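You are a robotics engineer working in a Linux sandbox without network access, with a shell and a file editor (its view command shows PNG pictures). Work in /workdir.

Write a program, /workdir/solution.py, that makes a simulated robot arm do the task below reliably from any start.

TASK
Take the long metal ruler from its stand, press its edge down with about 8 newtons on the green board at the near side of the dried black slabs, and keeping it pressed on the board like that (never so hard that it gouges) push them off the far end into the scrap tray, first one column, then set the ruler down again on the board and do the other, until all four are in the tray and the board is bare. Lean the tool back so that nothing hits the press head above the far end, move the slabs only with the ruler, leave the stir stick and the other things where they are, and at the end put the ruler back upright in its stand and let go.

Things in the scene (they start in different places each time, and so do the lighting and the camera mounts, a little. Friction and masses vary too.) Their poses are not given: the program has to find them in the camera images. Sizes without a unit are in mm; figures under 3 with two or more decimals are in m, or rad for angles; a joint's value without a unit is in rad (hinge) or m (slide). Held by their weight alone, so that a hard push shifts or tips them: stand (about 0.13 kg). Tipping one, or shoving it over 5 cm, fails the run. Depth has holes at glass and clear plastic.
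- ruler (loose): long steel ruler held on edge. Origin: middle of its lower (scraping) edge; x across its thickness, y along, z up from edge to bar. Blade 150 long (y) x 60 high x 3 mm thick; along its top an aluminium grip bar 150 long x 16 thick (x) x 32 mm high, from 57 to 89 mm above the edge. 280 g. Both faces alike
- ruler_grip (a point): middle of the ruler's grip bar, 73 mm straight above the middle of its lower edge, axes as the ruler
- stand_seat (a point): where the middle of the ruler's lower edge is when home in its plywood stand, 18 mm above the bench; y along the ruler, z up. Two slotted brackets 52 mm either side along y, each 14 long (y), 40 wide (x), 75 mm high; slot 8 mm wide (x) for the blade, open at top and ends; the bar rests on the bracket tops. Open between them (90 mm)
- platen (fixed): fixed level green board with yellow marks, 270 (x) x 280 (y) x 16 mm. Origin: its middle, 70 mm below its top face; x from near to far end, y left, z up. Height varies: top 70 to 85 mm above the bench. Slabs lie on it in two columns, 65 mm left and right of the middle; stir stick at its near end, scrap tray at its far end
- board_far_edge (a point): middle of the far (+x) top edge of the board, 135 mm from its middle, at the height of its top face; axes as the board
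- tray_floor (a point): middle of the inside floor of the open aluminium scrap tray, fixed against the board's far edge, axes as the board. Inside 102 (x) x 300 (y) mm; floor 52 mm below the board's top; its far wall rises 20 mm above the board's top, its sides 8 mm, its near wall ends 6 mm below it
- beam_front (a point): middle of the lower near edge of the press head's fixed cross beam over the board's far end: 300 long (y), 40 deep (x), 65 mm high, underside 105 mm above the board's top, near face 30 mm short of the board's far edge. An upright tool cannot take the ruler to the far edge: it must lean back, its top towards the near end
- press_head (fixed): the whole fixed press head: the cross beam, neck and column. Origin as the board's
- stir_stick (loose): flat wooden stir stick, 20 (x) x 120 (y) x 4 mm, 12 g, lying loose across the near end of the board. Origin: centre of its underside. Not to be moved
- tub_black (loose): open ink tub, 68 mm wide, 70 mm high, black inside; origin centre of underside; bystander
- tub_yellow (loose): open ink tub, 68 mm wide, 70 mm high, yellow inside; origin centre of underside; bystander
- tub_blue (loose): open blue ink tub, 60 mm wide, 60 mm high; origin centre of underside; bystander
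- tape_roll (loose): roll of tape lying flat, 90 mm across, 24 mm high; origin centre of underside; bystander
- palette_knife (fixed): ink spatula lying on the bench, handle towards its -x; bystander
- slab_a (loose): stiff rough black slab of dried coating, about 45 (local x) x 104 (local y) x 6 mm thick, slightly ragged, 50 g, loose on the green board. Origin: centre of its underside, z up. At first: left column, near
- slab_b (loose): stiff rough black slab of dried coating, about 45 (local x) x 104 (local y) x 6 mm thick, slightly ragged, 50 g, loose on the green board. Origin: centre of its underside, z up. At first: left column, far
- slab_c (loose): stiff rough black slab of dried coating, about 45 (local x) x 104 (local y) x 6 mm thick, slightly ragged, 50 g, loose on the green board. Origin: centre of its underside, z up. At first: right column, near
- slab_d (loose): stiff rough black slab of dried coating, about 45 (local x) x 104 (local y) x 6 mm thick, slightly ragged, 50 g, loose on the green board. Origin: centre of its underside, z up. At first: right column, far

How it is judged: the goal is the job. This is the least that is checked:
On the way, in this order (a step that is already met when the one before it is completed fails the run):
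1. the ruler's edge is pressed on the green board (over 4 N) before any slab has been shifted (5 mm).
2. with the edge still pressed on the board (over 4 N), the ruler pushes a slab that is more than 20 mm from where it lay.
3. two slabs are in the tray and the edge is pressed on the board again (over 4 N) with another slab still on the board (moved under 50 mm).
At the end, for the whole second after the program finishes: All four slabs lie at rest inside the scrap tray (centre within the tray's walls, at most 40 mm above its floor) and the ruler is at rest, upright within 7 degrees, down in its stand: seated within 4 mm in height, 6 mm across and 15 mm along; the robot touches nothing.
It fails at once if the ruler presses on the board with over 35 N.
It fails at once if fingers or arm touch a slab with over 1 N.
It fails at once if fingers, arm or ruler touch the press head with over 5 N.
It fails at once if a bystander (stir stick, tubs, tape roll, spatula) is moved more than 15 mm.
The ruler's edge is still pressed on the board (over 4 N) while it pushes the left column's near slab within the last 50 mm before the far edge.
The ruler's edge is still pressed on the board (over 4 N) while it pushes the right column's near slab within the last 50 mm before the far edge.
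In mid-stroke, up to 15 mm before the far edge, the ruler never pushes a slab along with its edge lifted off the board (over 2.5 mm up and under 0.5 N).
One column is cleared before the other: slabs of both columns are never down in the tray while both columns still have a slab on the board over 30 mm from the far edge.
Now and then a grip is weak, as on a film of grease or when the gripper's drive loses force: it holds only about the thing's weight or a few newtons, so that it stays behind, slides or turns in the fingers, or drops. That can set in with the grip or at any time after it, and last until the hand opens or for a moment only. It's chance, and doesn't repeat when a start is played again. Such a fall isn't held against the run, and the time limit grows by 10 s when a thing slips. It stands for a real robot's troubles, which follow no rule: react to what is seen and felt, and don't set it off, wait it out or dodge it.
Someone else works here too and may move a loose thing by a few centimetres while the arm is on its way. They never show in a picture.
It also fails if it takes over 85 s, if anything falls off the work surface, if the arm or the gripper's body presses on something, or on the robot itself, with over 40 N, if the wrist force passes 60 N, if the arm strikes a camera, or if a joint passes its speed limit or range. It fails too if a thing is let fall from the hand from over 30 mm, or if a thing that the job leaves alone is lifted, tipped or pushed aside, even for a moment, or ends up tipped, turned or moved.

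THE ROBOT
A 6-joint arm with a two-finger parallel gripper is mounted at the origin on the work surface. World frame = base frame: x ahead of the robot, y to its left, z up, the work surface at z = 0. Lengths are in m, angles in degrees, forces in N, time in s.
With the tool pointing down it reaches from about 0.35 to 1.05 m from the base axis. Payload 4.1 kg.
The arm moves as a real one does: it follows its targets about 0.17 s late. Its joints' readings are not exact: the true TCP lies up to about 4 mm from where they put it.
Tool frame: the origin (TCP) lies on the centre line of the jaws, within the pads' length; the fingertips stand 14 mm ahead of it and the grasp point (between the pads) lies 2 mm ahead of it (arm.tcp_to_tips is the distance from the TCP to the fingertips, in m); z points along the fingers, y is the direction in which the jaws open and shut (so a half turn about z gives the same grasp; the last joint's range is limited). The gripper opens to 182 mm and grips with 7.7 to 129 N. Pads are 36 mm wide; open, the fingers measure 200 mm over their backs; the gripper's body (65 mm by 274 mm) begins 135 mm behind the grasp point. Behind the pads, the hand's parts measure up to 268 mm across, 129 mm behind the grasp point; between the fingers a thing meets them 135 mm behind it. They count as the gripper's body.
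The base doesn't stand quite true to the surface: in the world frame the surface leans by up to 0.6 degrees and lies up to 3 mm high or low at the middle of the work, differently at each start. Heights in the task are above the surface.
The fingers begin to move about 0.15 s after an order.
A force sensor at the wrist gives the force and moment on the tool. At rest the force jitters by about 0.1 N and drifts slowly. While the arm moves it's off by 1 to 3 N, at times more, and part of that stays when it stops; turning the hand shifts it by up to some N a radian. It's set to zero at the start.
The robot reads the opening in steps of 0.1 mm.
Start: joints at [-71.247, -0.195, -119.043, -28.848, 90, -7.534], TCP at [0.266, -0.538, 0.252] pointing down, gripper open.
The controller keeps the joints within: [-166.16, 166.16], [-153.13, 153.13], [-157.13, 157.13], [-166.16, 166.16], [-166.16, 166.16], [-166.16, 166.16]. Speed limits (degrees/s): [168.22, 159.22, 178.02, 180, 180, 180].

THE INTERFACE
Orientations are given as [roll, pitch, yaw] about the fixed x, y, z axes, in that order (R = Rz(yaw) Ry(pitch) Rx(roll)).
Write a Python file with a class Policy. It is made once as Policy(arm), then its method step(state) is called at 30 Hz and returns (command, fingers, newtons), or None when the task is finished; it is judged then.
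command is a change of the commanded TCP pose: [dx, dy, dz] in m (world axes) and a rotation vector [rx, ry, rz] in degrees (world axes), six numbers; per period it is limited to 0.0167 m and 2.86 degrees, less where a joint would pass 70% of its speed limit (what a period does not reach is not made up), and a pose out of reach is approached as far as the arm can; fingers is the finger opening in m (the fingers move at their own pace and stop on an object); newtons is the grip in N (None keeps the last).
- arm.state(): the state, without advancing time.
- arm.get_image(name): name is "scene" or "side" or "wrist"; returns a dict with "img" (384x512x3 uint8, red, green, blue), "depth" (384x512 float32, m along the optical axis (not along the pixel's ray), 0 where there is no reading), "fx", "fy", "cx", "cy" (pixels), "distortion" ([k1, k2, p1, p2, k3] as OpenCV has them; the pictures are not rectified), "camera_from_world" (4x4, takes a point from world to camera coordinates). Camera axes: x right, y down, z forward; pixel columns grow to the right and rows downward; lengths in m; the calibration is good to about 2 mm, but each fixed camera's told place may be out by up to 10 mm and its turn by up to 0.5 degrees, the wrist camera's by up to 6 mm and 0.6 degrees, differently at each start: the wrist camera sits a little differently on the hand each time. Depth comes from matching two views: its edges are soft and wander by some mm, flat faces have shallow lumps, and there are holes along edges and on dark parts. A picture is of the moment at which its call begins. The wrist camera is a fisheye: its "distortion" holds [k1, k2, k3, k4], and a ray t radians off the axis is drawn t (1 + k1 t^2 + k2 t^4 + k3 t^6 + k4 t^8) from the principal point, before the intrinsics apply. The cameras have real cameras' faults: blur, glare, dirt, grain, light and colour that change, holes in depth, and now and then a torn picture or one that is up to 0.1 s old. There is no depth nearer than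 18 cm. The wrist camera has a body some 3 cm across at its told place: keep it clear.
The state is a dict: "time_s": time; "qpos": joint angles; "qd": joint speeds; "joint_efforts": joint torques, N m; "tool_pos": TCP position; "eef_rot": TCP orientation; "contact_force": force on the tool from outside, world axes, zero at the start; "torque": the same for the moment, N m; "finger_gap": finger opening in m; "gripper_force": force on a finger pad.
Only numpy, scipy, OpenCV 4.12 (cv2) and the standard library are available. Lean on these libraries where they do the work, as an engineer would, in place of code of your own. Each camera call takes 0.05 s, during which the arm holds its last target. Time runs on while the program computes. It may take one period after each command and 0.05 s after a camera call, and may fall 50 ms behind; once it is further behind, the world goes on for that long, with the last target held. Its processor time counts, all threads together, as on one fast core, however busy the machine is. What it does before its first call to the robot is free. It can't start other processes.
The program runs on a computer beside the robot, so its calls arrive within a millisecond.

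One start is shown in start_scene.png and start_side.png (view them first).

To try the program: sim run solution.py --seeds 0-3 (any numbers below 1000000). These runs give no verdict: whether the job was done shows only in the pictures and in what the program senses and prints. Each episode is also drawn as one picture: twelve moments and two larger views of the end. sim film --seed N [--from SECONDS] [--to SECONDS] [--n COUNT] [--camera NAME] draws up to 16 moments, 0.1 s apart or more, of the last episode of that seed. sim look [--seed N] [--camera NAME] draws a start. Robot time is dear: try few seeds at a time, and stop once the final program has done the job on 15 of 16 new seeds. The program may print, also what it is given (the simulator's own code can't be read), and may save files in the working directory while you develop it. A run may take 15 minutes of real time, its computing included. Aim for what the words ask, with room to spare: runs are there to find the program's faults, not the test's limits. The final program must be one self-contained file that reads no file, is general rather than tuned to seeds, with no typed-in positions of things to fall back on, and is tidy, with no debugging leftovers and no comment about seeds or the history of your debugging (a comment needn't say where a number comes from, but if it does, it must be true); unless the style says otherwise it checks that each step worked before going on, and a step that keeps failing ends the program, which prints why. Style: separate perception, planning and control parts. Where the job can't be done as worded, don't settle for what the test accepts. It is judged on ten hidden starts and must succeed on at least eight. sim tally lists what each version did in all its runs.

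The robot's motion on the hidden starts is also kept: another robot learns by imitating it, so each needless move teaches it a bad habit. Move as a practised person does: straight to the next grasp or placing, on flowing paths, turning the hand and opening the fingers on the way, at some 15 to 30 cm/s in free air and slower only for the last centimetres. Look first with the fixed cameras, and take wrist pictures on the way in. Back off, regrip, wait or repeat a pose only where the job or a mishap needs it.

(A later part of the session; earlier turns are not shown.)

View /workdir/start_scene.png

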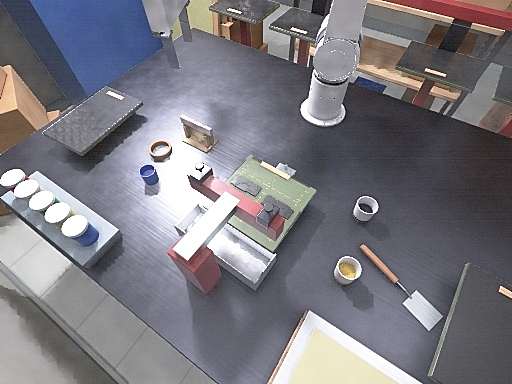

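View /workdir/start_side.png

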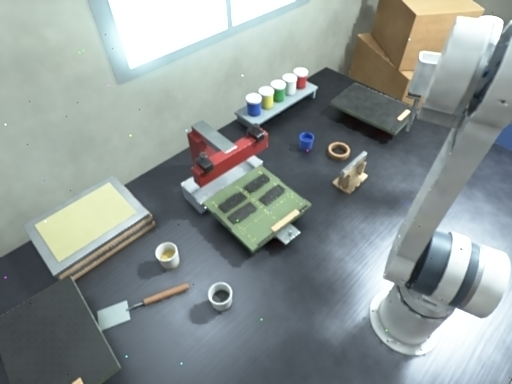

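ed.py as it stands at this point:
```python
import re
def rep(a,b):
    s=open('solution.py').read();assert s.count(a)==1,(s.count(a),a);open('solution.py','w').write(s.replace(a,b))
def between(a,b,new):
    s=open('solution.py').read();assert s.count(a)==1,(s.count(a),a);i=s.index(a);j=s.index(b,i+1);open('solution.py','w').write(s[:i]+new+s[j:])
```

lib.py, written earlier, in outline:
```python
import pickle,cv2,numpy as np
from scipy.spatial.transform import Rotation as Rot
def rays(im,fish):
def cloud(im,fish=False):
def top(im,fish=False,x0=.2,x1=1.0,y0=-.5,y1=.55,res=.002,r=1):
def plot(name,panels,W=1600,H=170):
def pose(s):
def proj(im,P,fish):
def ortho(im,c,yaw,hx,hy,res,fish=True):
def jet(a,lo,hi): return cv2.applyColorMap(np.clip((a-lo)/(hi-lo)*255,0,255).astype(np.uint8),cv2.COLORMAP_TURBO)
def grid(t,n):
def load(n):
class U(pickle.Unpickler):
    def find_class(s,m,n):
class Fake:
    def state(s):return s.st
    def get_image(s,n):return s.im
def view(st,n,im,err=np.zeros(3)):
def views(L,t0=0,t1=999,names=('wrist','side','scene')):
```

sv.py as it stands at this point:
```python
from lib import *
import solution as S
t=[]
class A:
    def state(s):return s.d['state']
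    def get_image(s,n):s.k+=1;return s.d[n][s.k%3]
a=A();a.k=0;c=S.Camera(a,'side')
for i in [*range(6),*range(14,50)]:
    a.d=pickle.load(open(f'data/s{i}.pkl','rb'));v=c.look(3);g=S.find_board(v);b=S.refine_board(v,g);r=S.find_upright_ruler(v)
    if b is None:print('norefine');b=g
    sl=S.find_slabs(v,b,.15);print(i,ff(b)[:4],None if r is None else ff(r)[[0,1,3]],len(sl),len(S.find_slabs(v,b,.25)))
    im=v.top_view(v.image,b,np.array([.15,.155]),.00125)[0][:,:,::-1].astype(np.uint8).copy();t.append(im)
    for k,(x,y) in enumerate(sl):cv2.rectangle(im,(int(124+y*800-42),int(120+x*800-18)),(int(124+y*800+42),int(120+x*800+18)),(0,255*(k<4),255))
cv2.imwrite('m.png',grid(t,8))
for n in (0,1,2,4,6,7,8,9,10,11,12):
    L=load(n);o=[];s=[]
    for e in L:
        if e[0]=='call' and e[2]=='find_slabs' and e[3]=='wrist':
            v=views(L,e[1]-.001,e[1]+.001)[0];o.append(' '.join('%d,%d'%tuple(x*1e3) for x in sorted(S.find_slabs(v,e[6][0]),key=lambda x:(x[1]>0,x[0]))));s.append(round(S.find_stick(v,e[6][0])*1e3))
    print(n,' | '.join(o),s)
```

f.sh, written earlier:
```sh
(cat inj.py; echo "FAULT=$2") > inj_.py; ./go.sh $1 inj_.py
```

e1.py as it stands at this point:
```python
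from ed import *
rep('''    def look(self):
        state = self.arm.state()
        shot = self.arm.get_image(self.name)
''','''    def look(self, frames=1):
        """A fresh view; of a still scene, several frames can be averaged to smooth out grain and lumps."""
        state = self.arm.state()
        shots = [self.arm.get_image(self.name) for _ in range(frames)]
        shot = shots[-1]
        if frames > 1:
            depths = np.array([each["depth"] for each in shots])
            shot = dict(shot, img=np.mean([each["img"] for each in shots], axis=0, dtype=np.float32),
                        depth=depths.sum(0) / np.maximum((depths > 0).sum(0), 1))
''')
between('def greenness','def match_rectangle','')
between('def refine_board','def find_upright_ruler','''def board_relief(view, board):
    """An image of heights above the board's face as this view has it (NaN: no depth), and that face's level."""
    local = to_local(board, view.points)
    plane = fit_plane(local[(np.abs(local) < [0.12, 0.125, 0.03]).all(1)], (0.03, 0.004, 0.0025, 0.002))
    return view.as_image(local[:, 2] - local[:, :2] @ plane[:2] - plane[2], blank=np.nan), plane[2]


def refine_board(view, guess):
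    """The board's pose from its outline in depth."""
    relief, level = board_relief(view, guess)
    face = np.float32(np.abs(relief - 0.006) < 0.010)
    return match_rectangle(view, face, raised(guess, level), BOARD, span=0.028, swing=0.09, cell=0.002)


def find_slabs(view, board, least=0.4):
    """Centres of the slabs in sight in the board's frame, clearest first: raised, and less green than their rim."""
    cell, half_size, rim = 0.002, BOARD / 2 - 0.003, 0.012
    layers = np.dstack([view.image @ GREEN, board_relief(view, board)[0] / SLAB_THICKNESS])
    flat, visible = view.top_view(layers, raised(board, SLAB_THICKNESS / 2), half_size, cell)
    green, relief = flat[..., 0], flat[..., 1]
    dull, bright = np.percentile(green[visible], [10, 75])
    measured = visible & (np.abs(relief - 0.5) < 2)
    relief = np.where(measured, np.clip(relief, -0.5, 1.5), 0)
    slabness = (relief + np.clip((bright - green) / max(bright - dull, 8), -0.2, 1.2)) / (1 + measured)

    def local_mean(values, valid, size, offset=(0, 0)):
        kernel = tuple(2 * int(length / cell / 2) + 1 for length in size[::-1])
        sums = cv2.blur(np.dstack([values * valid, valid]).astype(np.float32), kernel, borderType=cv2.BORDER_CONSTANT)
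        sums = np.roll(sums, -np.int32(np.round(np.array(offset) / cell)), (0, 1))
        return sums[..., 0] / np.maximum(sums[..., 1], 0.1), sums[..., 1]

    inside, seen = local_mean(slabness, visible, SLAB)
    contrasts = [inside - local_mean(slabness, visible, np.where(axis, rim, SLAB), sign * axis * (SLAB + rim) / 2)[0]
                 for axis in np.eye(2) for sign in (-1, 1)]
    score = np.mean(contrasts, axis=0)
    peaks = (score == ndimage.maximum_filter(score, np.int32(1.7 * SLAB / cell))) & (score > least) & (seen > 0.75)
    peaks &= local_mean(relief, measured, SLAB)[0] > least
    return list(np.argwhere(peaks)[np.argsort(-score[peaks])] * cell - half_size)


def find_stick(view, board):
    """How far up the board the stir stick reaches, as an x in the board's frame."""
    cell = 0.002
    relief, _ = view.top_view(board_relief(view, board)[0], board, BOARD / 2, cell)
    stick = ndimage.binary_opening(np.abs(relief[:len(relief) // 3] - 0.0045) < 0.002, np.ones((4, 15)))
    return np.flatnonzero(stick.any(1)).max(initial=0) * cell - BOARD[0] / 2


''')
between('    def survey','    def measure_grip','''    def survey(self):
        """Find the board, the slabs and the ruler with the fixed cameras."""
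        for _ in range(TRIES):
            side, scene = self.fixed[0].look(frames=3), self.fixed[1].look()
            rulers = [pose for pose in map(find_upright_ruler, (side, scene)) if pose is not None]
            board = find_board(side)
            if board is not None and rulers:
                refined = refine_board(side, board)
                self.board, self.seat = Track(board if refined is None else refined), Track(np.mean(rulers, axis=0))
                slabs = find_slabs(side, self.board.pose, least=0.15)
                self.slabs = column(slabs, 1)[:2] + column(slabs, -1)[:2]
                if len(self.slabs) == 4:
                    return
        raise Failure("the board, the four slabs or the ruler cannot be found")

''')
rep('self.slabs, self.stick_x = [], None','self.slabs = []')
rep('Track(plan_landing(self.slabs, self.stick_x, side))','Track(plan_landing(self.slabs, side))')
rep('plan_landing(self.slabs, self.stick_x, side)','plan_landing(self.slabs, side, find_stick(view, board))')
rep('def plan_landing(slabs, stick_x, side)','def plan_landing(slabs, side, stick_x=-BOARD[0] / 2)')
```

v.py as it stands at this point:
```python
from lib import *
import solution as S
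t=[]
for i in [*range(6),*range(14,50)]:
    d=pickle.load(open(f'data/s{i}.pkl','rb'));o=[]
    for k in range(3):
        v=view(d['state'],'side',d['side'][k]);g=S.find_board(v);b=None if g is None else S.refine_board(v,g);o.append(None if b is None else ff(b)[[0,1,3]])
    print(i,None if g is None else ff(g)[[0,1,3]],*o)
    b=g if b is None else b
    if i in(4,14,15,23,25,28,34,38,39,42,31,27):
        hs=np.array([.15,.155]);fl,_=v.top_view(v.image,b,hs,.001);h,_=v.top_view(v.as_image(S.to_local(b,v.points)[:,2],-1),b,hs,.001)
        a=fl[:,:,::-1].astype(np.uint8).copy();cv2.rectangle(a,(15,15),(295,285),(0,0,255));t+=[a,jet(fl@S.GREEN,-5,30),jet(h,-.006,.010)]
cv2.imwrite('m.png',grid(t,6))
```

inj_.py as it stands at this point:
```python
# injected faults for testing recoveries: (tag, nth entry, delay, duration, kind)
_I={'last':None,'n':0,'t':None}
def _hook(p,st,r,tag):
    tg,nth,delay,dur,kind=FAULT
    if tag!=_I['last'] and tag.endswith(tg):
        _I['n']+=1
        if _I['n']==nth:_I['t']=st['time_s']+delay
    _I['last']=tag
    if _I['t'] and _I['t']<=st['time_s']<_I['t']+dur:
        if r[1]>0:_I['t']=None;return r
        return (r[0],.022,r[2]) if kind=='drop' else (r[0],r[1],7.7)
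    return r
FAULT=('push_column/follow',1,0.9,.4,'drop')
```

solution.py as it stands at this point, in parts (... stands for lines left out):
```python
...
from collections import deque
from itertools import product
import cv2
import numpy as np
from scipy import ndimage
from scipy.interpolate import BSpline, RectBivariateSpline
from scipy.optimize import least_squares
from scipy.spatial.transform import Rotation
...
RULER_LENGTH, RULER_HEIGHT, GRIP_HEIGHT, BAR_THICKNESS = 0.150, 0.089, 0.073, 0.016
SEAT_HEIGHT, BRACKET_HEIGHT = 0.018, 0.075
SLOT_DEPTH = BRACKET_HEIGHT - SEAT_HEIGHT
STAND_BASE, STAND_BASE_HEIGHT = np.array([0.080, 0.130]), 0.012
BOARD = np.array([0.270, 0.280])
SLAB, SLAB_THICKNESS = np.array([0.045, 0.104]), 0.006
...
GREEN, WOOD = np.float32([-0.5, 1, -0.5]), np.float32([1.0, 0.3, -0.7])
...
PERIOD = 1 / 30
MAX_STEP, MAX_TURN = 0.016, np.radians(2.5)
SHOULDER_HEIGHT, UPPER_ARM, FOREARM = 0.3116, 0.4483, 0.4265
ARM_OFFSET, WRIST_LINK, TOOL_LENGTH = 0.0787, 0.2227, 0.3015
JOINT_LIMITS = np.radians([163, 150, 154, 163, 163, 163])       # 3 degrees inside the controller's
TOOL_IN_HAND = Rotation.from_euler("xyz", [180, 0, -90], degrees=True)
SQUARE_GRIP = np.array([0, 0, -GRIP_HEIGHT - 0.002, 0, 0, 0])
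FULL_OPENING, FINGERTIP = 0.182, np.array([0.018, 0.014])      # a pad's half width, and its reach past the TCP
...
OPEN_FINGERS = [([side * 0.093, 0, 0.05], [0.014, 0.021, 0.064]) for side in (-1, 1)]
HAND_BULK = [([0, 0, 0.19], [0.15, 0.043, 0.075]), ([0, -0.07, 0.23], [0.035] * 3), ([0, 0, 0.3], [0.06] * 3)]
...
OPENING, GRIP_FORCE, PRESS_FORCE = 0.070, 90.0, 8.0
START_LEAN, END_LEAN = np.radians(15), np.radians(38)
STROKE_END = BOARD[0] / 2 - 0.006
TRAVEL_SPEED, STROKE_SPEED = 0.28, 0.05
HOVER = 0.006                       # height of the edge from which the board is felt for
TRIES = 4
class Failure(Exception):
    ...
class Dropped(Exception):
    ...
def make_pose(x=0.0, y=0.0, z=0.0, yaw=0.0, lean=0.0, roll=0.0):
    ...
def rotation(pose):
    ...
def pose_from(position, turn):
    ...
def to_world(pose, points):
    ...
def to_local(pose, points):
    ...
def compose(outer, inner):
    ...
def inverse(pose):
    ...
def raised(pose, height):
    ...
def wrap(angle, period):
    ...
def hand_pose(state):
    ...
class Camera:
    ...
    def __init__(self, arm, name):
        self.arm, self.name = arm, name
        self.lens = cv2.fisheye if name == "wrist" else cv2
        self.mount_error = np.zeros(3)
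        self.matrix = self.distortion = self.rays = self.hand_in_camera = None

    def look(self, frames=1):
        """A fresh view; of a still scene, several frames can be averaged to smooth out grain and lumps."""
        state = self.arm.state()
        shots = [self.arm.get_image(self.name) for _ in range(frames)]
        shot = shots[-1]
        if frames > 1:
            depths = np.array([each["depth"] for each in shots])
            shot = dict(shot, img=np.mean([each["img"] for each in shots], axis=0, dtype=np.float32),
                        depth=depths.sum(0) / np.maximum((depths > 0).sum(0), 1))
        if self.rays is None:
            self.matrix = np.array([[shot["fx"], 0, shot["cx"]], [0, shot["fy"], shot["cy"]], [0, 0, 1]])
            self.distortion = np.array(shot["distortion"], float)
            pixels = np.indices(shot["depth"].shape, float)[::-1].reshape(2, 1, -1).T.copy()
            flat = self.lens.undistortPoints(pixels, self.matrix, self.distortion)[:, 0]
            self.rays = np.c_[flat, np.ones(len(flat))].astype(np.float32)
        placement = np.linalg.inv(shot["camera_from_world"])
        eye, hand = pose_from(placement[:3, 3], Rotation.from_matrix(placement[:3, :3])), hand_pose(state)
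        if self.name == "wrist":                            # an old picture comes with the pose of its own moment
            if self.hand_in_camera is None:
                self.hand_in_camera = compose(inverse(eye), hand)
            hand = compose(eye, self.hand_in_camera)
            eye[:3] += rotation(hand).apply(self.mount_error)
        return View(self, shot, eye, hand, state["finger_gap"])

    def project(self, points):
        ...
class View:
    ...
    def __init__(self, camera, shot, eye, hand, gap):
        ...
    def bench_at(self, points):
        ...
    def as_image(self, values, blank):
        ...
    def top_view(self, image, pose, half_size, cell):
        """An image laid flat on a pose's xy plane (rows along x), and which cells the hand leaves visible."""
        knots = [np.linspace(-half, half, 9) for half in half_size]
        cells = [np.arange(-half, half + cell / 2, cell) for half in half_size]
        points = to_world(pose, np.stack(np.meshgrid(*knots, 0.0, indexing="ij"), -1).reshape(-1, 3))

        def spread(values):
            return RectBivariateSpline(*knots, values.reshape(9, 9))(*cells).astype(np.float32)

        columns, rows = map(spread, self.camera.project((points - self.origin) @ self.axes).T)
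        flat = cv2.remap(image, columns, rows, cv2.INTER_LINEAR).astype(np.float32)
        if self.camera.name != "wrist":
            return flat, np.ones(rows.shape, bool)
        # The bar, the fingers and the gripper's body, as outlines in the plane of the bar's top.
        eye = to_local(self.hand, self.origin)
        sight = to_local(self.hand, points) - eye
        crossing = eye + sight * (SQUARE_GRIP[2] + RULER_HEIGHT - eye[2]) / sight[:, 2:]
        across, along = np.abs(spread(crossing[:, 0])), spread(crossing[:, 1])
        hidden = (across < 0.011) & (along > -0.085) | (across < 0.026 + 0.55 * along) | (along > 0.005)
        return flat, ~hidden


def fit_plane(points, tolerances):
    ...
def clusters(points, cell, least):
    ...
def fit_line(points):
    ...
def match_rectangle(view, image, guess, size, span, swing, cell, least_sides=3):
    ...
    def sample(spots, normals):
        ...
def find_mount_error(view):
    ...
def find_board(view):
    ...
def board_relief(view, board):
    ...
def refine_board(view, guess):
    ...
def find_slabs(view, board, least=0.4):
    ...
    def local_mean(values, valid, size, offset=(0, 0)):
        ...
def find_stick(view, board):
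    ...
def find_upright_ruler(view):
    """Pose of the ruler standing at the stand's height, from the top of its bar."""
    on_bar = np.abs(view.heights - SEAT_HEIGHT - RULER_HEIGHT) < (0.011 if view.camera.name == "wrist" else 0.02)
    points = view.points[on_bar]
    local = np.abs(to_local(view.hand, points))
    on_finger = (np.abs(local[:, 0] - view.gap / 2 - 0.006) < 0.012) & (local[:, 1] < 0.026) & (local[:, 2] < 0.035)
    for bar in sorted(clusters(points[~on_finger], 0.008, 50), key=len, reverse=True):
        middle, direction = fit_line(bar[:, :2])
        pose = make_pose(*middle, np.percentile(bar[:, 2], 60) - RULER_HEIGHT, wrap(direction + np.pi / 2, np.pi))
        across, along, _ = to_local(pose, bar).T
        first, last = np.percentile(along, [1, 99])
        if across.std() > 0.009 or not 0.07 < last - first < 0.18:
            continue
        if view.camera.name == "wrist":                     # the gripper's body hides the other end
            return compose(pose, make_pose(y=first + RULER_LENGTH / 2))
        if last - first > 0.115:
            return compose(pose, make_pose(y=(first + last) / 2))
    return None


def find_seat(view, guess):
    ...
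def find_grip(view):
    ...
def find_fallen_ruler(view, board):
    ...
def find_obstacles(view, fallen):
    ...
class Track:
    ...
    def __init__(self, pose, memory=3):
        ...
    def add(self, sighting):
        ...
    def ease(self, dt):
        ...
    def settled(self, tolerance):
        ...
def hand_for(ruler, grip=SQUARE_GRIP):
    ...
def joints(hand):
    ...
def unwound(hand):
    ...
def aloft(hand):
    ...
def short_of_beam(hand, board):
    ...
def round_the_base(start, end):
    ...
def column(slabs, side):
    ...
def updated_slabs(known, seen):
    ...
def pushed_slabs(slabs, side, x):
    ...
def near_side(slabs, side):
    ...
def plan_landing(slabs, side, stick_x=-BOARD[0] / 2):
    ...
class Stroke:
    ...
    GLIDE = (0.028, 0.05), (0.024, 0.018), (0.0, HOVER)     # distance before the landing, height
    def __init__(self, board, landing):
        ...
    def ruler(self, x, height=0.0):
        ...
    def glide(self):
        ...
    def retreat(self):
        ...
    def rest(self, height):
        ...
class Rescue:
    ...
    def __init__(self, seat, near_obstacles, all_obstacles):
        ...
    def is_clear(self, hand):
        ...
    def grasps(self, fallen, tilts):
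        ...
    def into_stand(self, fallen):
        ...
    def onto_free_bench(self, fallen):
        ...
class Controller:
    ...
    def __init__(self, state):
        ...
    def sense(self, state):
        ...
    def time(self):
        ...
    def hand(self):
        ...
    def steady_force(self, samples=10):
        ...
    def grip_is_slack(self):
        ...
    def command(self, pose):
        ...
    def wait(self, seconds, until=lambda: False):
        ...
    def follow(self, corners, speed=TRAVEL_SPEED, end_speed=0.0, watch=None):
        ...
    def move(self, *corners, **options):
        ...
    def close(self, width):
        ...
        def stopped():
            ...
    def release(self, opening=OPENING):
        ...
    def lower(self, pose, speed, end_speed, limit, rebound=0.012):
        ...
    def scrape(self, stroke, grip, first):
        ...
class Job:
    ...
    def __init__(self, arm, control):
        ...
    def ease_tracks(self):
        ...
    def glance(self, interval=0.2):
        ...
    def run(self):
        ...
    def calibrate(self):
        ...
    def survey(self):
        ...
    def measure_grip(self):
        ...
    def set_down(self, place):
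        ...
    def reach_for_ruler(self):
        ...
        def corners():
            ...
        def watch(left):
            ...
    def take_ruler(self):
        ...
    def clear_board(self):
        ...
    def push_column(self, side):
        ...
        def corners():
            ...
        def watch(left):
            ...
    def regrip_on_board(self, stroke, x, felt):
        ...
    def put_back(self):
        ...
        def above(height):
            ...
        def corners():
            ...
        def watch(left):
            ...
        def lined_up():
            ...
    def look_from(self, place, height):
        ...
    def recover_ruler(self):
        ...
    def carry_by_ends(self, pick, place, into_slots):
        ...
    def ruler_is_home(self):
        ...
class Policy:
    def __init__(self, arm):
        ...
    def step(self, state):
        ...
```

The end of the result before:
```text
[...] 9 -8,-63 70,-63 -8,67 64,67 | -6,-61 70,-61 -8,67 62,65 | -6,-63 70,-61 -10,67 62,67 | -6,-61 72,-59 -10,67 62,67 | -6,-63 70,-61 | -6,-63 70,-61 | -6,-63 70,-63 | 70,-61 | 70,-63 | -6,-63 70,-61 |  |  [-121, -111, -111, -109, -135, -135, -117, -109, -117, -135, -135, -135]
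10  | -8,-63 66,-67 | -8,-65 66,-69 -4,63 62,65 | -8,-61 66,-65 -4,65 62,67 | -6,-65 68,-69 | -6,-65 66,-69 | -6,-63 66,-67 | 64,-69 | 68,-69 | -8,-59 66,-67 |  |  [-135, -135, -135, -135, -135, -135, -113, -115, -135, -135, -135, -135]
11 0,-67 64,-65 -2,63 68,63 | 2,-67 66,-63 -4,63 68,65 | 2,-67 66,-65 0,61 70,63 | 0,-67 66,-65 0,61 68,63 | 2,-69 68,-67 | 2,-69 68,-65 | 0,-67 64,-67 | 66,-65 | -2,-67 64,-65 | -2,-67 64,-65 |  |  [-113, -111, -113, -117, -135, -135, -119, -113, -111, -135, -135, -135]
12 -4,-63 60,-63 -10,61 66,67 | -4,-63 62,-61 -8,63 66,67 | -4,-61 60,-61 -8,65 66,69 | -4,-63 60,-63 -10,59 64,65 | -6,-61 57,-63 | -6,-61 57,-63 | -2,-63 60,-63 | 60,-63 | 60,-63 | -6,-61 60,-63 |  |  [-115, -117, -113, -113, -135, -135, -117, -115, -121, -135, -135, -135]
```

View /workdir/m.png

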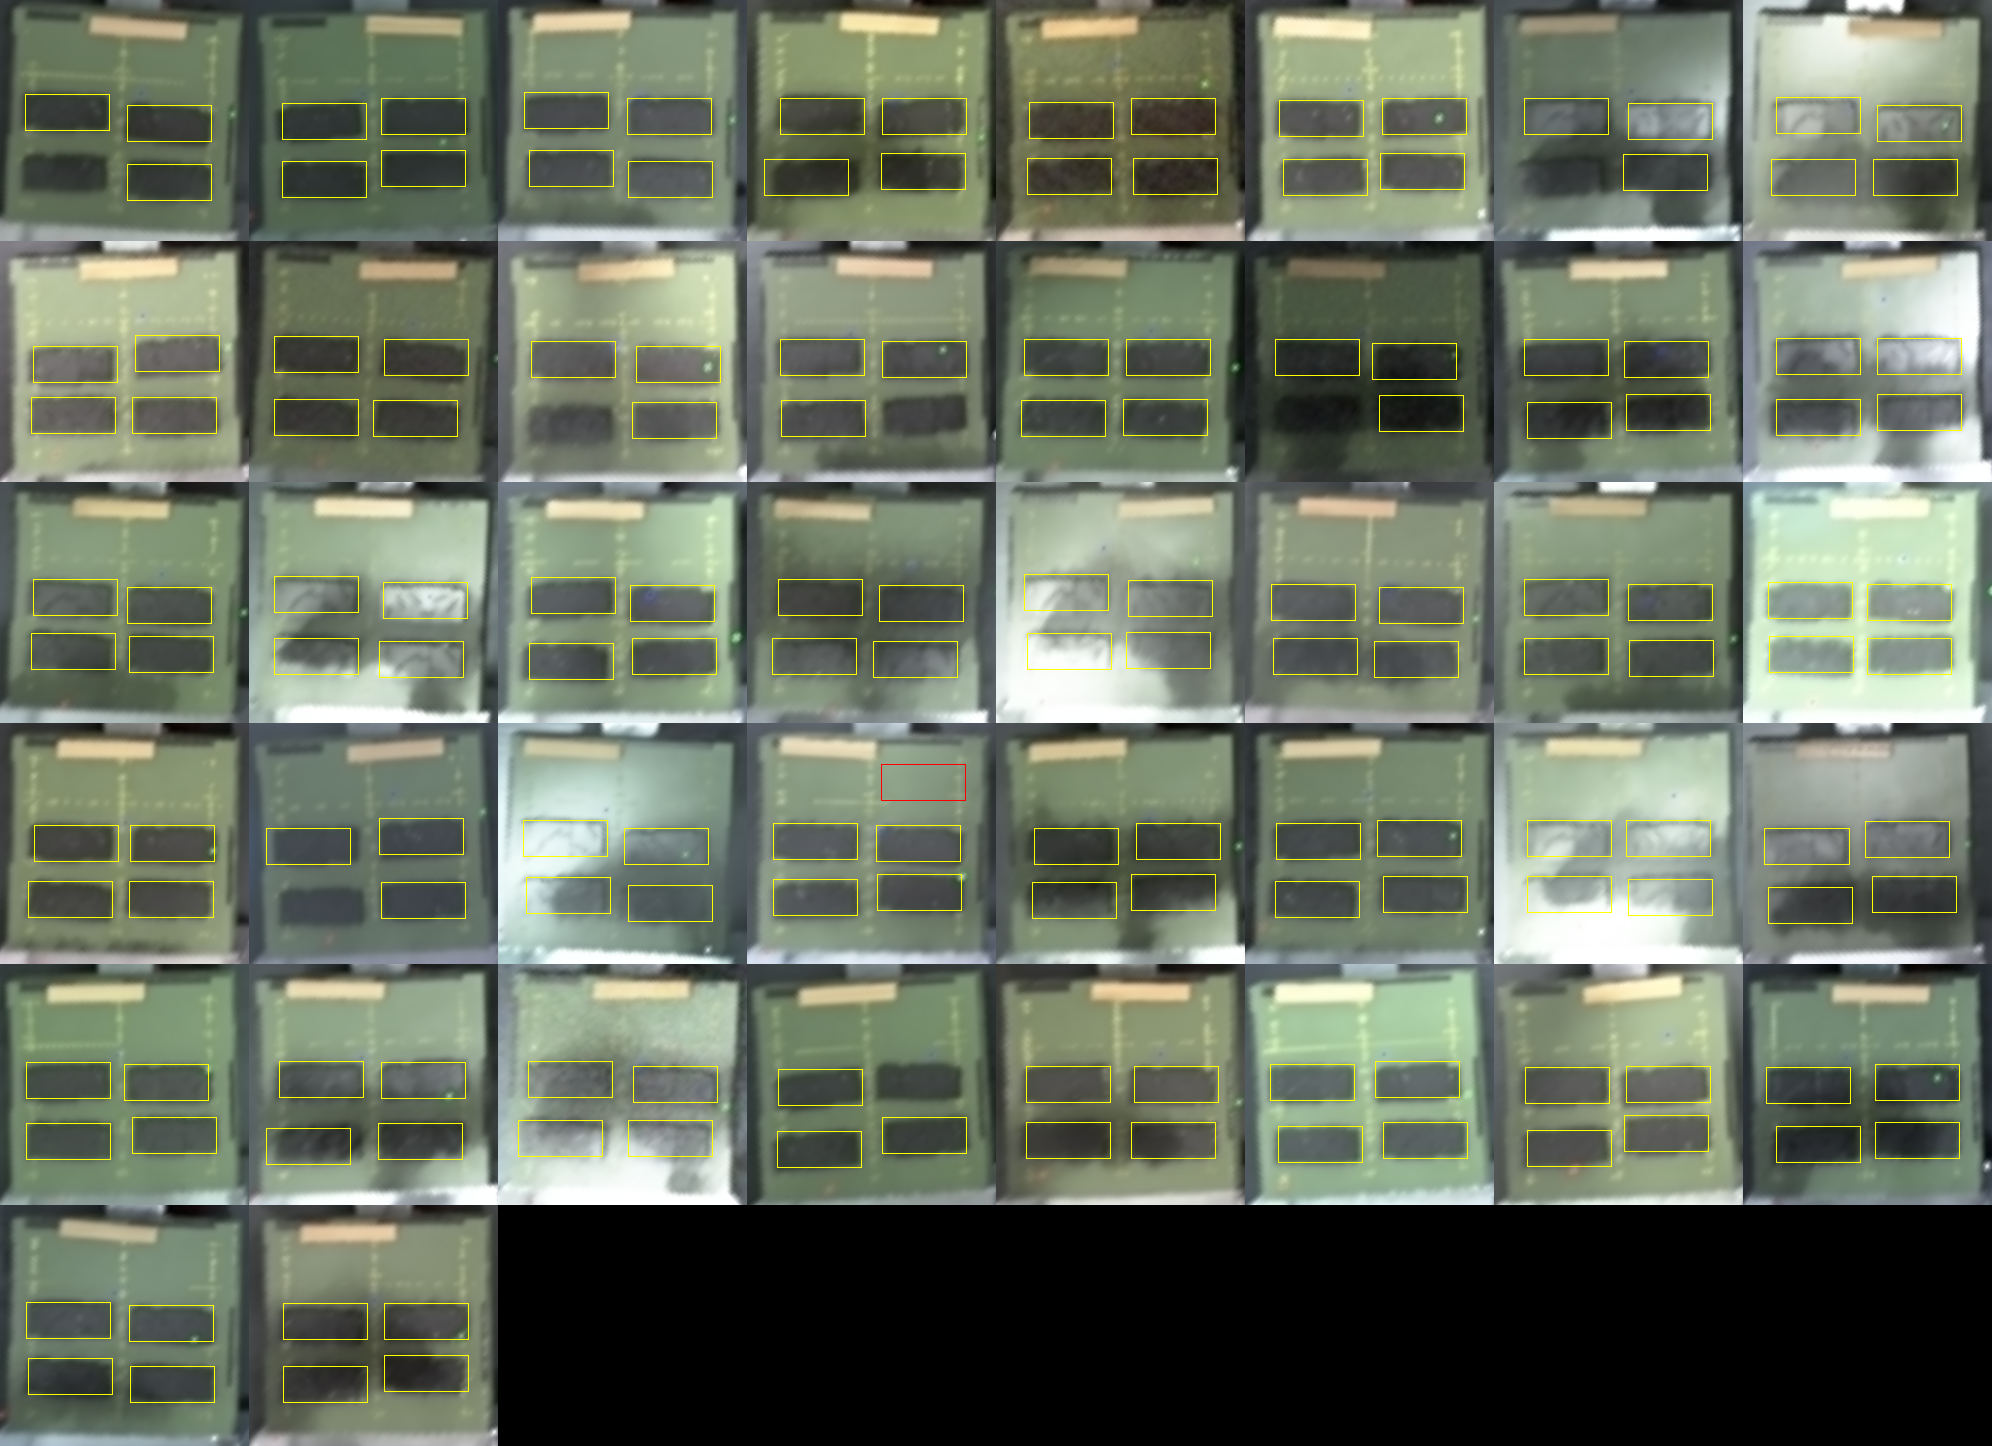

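```bash
cd /workdir; cat > e1.py <<'E'
from ed import *
between('    def look(self, frames','        if self.rays is None','''    def look(self):
        state = self.arm.state()
        shot = self.arm.get_image(self.name)
''')
rep('side, scene = self.fixed[0].look(frames=3), self.fixed[1].look()','side, scene = [camera.look() for camera in self.fixed]')
rep('''with the fixed cameras."""
        for _ in range(TRIES)''','''with the fixed cameras."""
        for _ in range(2 * TRIES)''')
rep('from its outline in depth.','from its outline: in depth from close by, in colour from afar.')
rep('np.float32(np.abs(relief - 0.006) < 0.010)','np.float32(np.abs(relief - 0.006) < 0.010) if view.camera.on_wrist else view.image @ GREEN')
rep('def find_slabs(view, board, least=0.4)','def find_slabs(view, board)')
rep(''' & (score > least) & (seen > 0.75)
    peaks &= local_mean(relief, measured, SLAB)[0] > least
''',''' & (score > 0.12) & (seen > 0.75)
    peaks &= inside > 0.3
    if view.camera.on_wrist:                                # its depth is fine enough to tell a slab from a shadow
        peaks &= (score > 0.4) & (local_mean(relief, measured, SLAB)[0] > 0.4)
''')
rep(', least=0.15)',')')
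rep('''self.arm, self.name = arm, name
        self.lens = cv2.fisheye if name == "wrist" else cv2''','''self.arm, self.name, self.on_wrist = arm, name, name == "wrist"
        self.lens = cv2.fisheye if self.on_wrist else cv2''')
rep('if self.name == "wrist":','if self.on_wrist:       ')
rep('if self.camera.name != "wrist"','if not self.camera.on_wrist')
rep('view.camera.name == "wrist"','view.camera.on_wrist')
E
python3 e1.py; cat > sv.py <<'E'
from lib import *
import solution as S
A=[]
for i in [*range(6),*range(14,50)]:
    d=pickle.load(open(f'data/s{i}.pkl','rb'))
    for k in range(3):
        v=view(d['state'],'side',d['side'][k]);g=S.find_board(v);b=S.refine_board(v,g)
        if b is None:print(i,'norefine');b=g
        sl=S.find_slabs(v,b);sl=np.array(sorted(S.column(sl,1)[:2]+S.column(sl,-1)[:2],key=lambda x:(x[1]>0,x[0])))*1e3
        if len(sl)<4 or abs(sl-[[-2,-65],[68,-65],[-2,65],[68,65]]).max()>13:print(i,k,sl.ravel(),ff(b)-ff(g))
        if len(sl)==4:A.append(sl.ravel())
print(np.min(A,0),np.max(A,0),len(A))
E
python3 sv.py;  bash f.sh 14 "('push_column/follow',2,0.7,.4,'drop')"; bash f.sh 15 "('push_column/follow',1,0.9,.4,'drop')"
```

```text
0 0 [ -2. -81.  74. -67.   6.  59.  76.  63.] [-7.4  4.2  0.4 -1.6 -0.   0. ]
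3 0 [ -8. -63.  66. -81.  -8.  63.  60.  59.] [-1.2  4.2  1.1 -0.5 -0.   0. ]
3 1 [ -6. -61.  68. -91.  -6.  63.  62.  59.] [-1.6  6.8  1.4 -0.2 -0.   0. ]
3 2 [ -6. -63.  68. -81.  -6.  63.  60.  61.] [ 2.2  4.4  1.3 -0.5 -0.   0. ]
18 1 [ -2. -63.  82. -81.   6.  67.  76.  63.] [-7.1  0.2  0.9  0.2 -0.   0. ]
22 1 [-10. -81.  64. -65.  -4.  59.  64.  59.] [ 2.8  0.4  0.7  3.1 -0.   0. ]
22 2 [  0. -81.  72. -63.   0.  59.  64.  61.] [-4.1  0.4  0.5  2.1 -0.   0. ]
29 2 [  6. -67.  72. -89.   0.  65.  70.  63.] [-2.9  4.3  1.1 -2.7 -0.   0. ]
31 1 [  6. -67.   6.  57.  72.  57.] [-10.7   3.4   1.4  -0.4  -0.    0. ]
33 0 [ -2. -81.  78. -63.  -4.  63.  74.  63.] [-3.4  1.6  0.8  1.8 -0.   0. ]
33 2 [ -2. -81.  78. -65.  -4.  59.  76.  61.] [-3.8  3.1  0.7 -0.1 -0.   0. ]
34 1 [ -2. -93.  68. -63.   0.  59.  70.  67.] [-2.3  0.5  0.4  3.  -0.   0. ]
37 0 [  0. -67.  76. -81.  -6.  59.  64.  67.] [-4.7  4.8  1.   0.2 -0.   0. ]
39 2 [  6. -67.  82. -65.  -2.  59.  70.  69.] [-5.4  4.3  0.8 -1.1 -0.   0. ]
41 0 [-10. -63.  78. -97.  -2.  63.  72.  57.] [-5.1 -0.3  0.7  1.2 -0.   0. ]
41 1 [ -8. -65.  78. -93.  -2.  63.  74.  57.] [-3.7  3.4  0.8 -0.2 -0.   0. ]
41 2 [ -8. -69.  76. -95.  -4.  59.  72.  49.] [-1.6  3.   0.9 -0.8 -0.   0. ]
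42 norefine
42 0 [ -2. -61.  78. -81.  -2.  69.  66.  67.] [0. 0. 0. 0. 0. 0.]
43 0 [  0. -67.  76. -81.  -2.  63.  64.  59.] [-3.6  2.9  0.9 -0.3 -0.   0. ]
44 1 [ -6. -63.  66. -81.   0.  67.  68.  61.] [-2.1  7.7  1.3 -1.7 -0.   0. ]
44 2 [ -6. -69.  64. -81.  -2.  65.  68.  59.] [-3.3 10.9  1.5 -0.3 -0.   0. ]
46 1 [ -6. -61.  78. -81.   0.  65.  64.  59.] [-0.4 -0.9  1.   2.1 -0.   0. ]
47 0 [ -2. -81.  70. -59.  -6.  63.  68.  63.] [-0.5  0.2  1.1 -1.4 -0.   0. ]
48 0 [ -2. -99.  68. -69.  -4.  57.  72.  61.] [-4.6  7.1  1.1  0.3 -0.   0. ]
48 1 [ -4. -93.  64. -67.  -4.  57.  70.  61.] [-4.   6.8  1.  -0.1 -0.   0. ]
49 1 [ -2. -63.  78. -95.  -2.  61.  62.  61.] [-3.8  2.9  0.6 -3.1 -0.   0. ]
[-10. -99.  60. -97. -12.  53.  60.  49.] [  8. -59.  82. -57.   6.  71.  80.  69.] 125
seed 14: stopped at 50.70 s: the program stopped with an error, or used up its computing time (50.7 s)
  peaks : {'wrist_N': 12.13, 'joint_speed': 0.43}
    Traceback (most recent call last):
      File "/workdir/dev.py", line 1095, in step
        _rec('st',st,s.control.target.copy(),tag,_tm.process_time()-t)
        ~~~~^^^^^^^^^^^^^^^^^^^^^^^^^^^^^^^^^^^^^^^^^^^^^^^^^^^^^^^^^^
      File "/workdir/dev.py", line 1069, in _rec
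        for b in _S['buf']: _pk.dump(b,_S['f'])
                            ~~~~~~~~^^^^^^^^^^^
    OSError: [Errno 27] File too large
    The ruler has dropped out of the fingers.
    Traceback (most recent call last):
      File "/workdir/dev.py", line 1090, in step
        try: r=super().step(st)
               ~~~~~~~~~~~~^^^^
      File "/workdir/dev.py", line 1057, in step
        return next(self.commands, None)
      File "/workdir/dev.py", line 774, in run
        yield from self.put_back()
      File "/workdir/dev.py", line 950, in put_back
        yield from control.follow(corners, end_speed=0.02, watch=watch)
      File "/workdir/dev.py", line 665, in follow
        if watch and watch(marks[-1] - here):
                     ~~~~~^^^^^^^^^^^^^^^^^^
      File "/workdir/dev.py", line 940, in watch
        view = left < 0.07 and self.glance(0.16)
                               ~~~~~~~~~~~^^^^^^
      File "/workdir/dev.py", line 761, in glance
        return self.wrist.look()
               ~~~~~~~~~~~~~~~^^
      File "/workdir/dev.py", line 116, in look
        shot = self.arm.get_image(self.name)
      File "/workdir/dev.py", line 1083, in get_image
        _rec('img',st,n,im);return im
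        ~~~~^^^^^^^^^^^^^^^
      File "/workdir/dev.py", line 1069, in _rec
        for b in _S['buf']: _pk.dump(b,_S['f'])
                            ~~~~~~~~^^^^^^^^^^^
    OSError: [Errno 27] File too large
    
    Exception ignored in: <_io.BufferedWriter name='/workdir/data/k_42339808.pkl'>
    OSError: [Errno 27] File too large
seed 14 drawn, picture: /workdir/pics/film_68_14.png
1 run
seed 15: ran (14.77 s)
  peaks : {'wrist_N': 11.63, 'joint_speed': 0.28}
    The ruler has dropped out of the fingers.
    Stopped: the fallen ruler cannot be found or picked up
seed 15 drawn, picture: /workdir/pics/film_69_15.png
1 run
Traceback (most recent call last):
  File "/workdir/e1.py", line 26, in <module>
    rep('view.camera.name == "wrist"','view.camera.on_wrist')
    ~~~^^^^^^^^^^^^^^^^^^^^^^^^^^^^^^^^^^^^^^^^^^^^^^^^^^^^^^
  File "/workdir/ed.py", line 3, in rep
    s=open('solution.py').read();assert s.count(a)==1,(s.count(a),a);open('solution.py','w').write(s.replace(a,b))
                                        ^^^^^^^^^^^^^
AssertionError: (2, 'view.camera.name == "wrist"')
```

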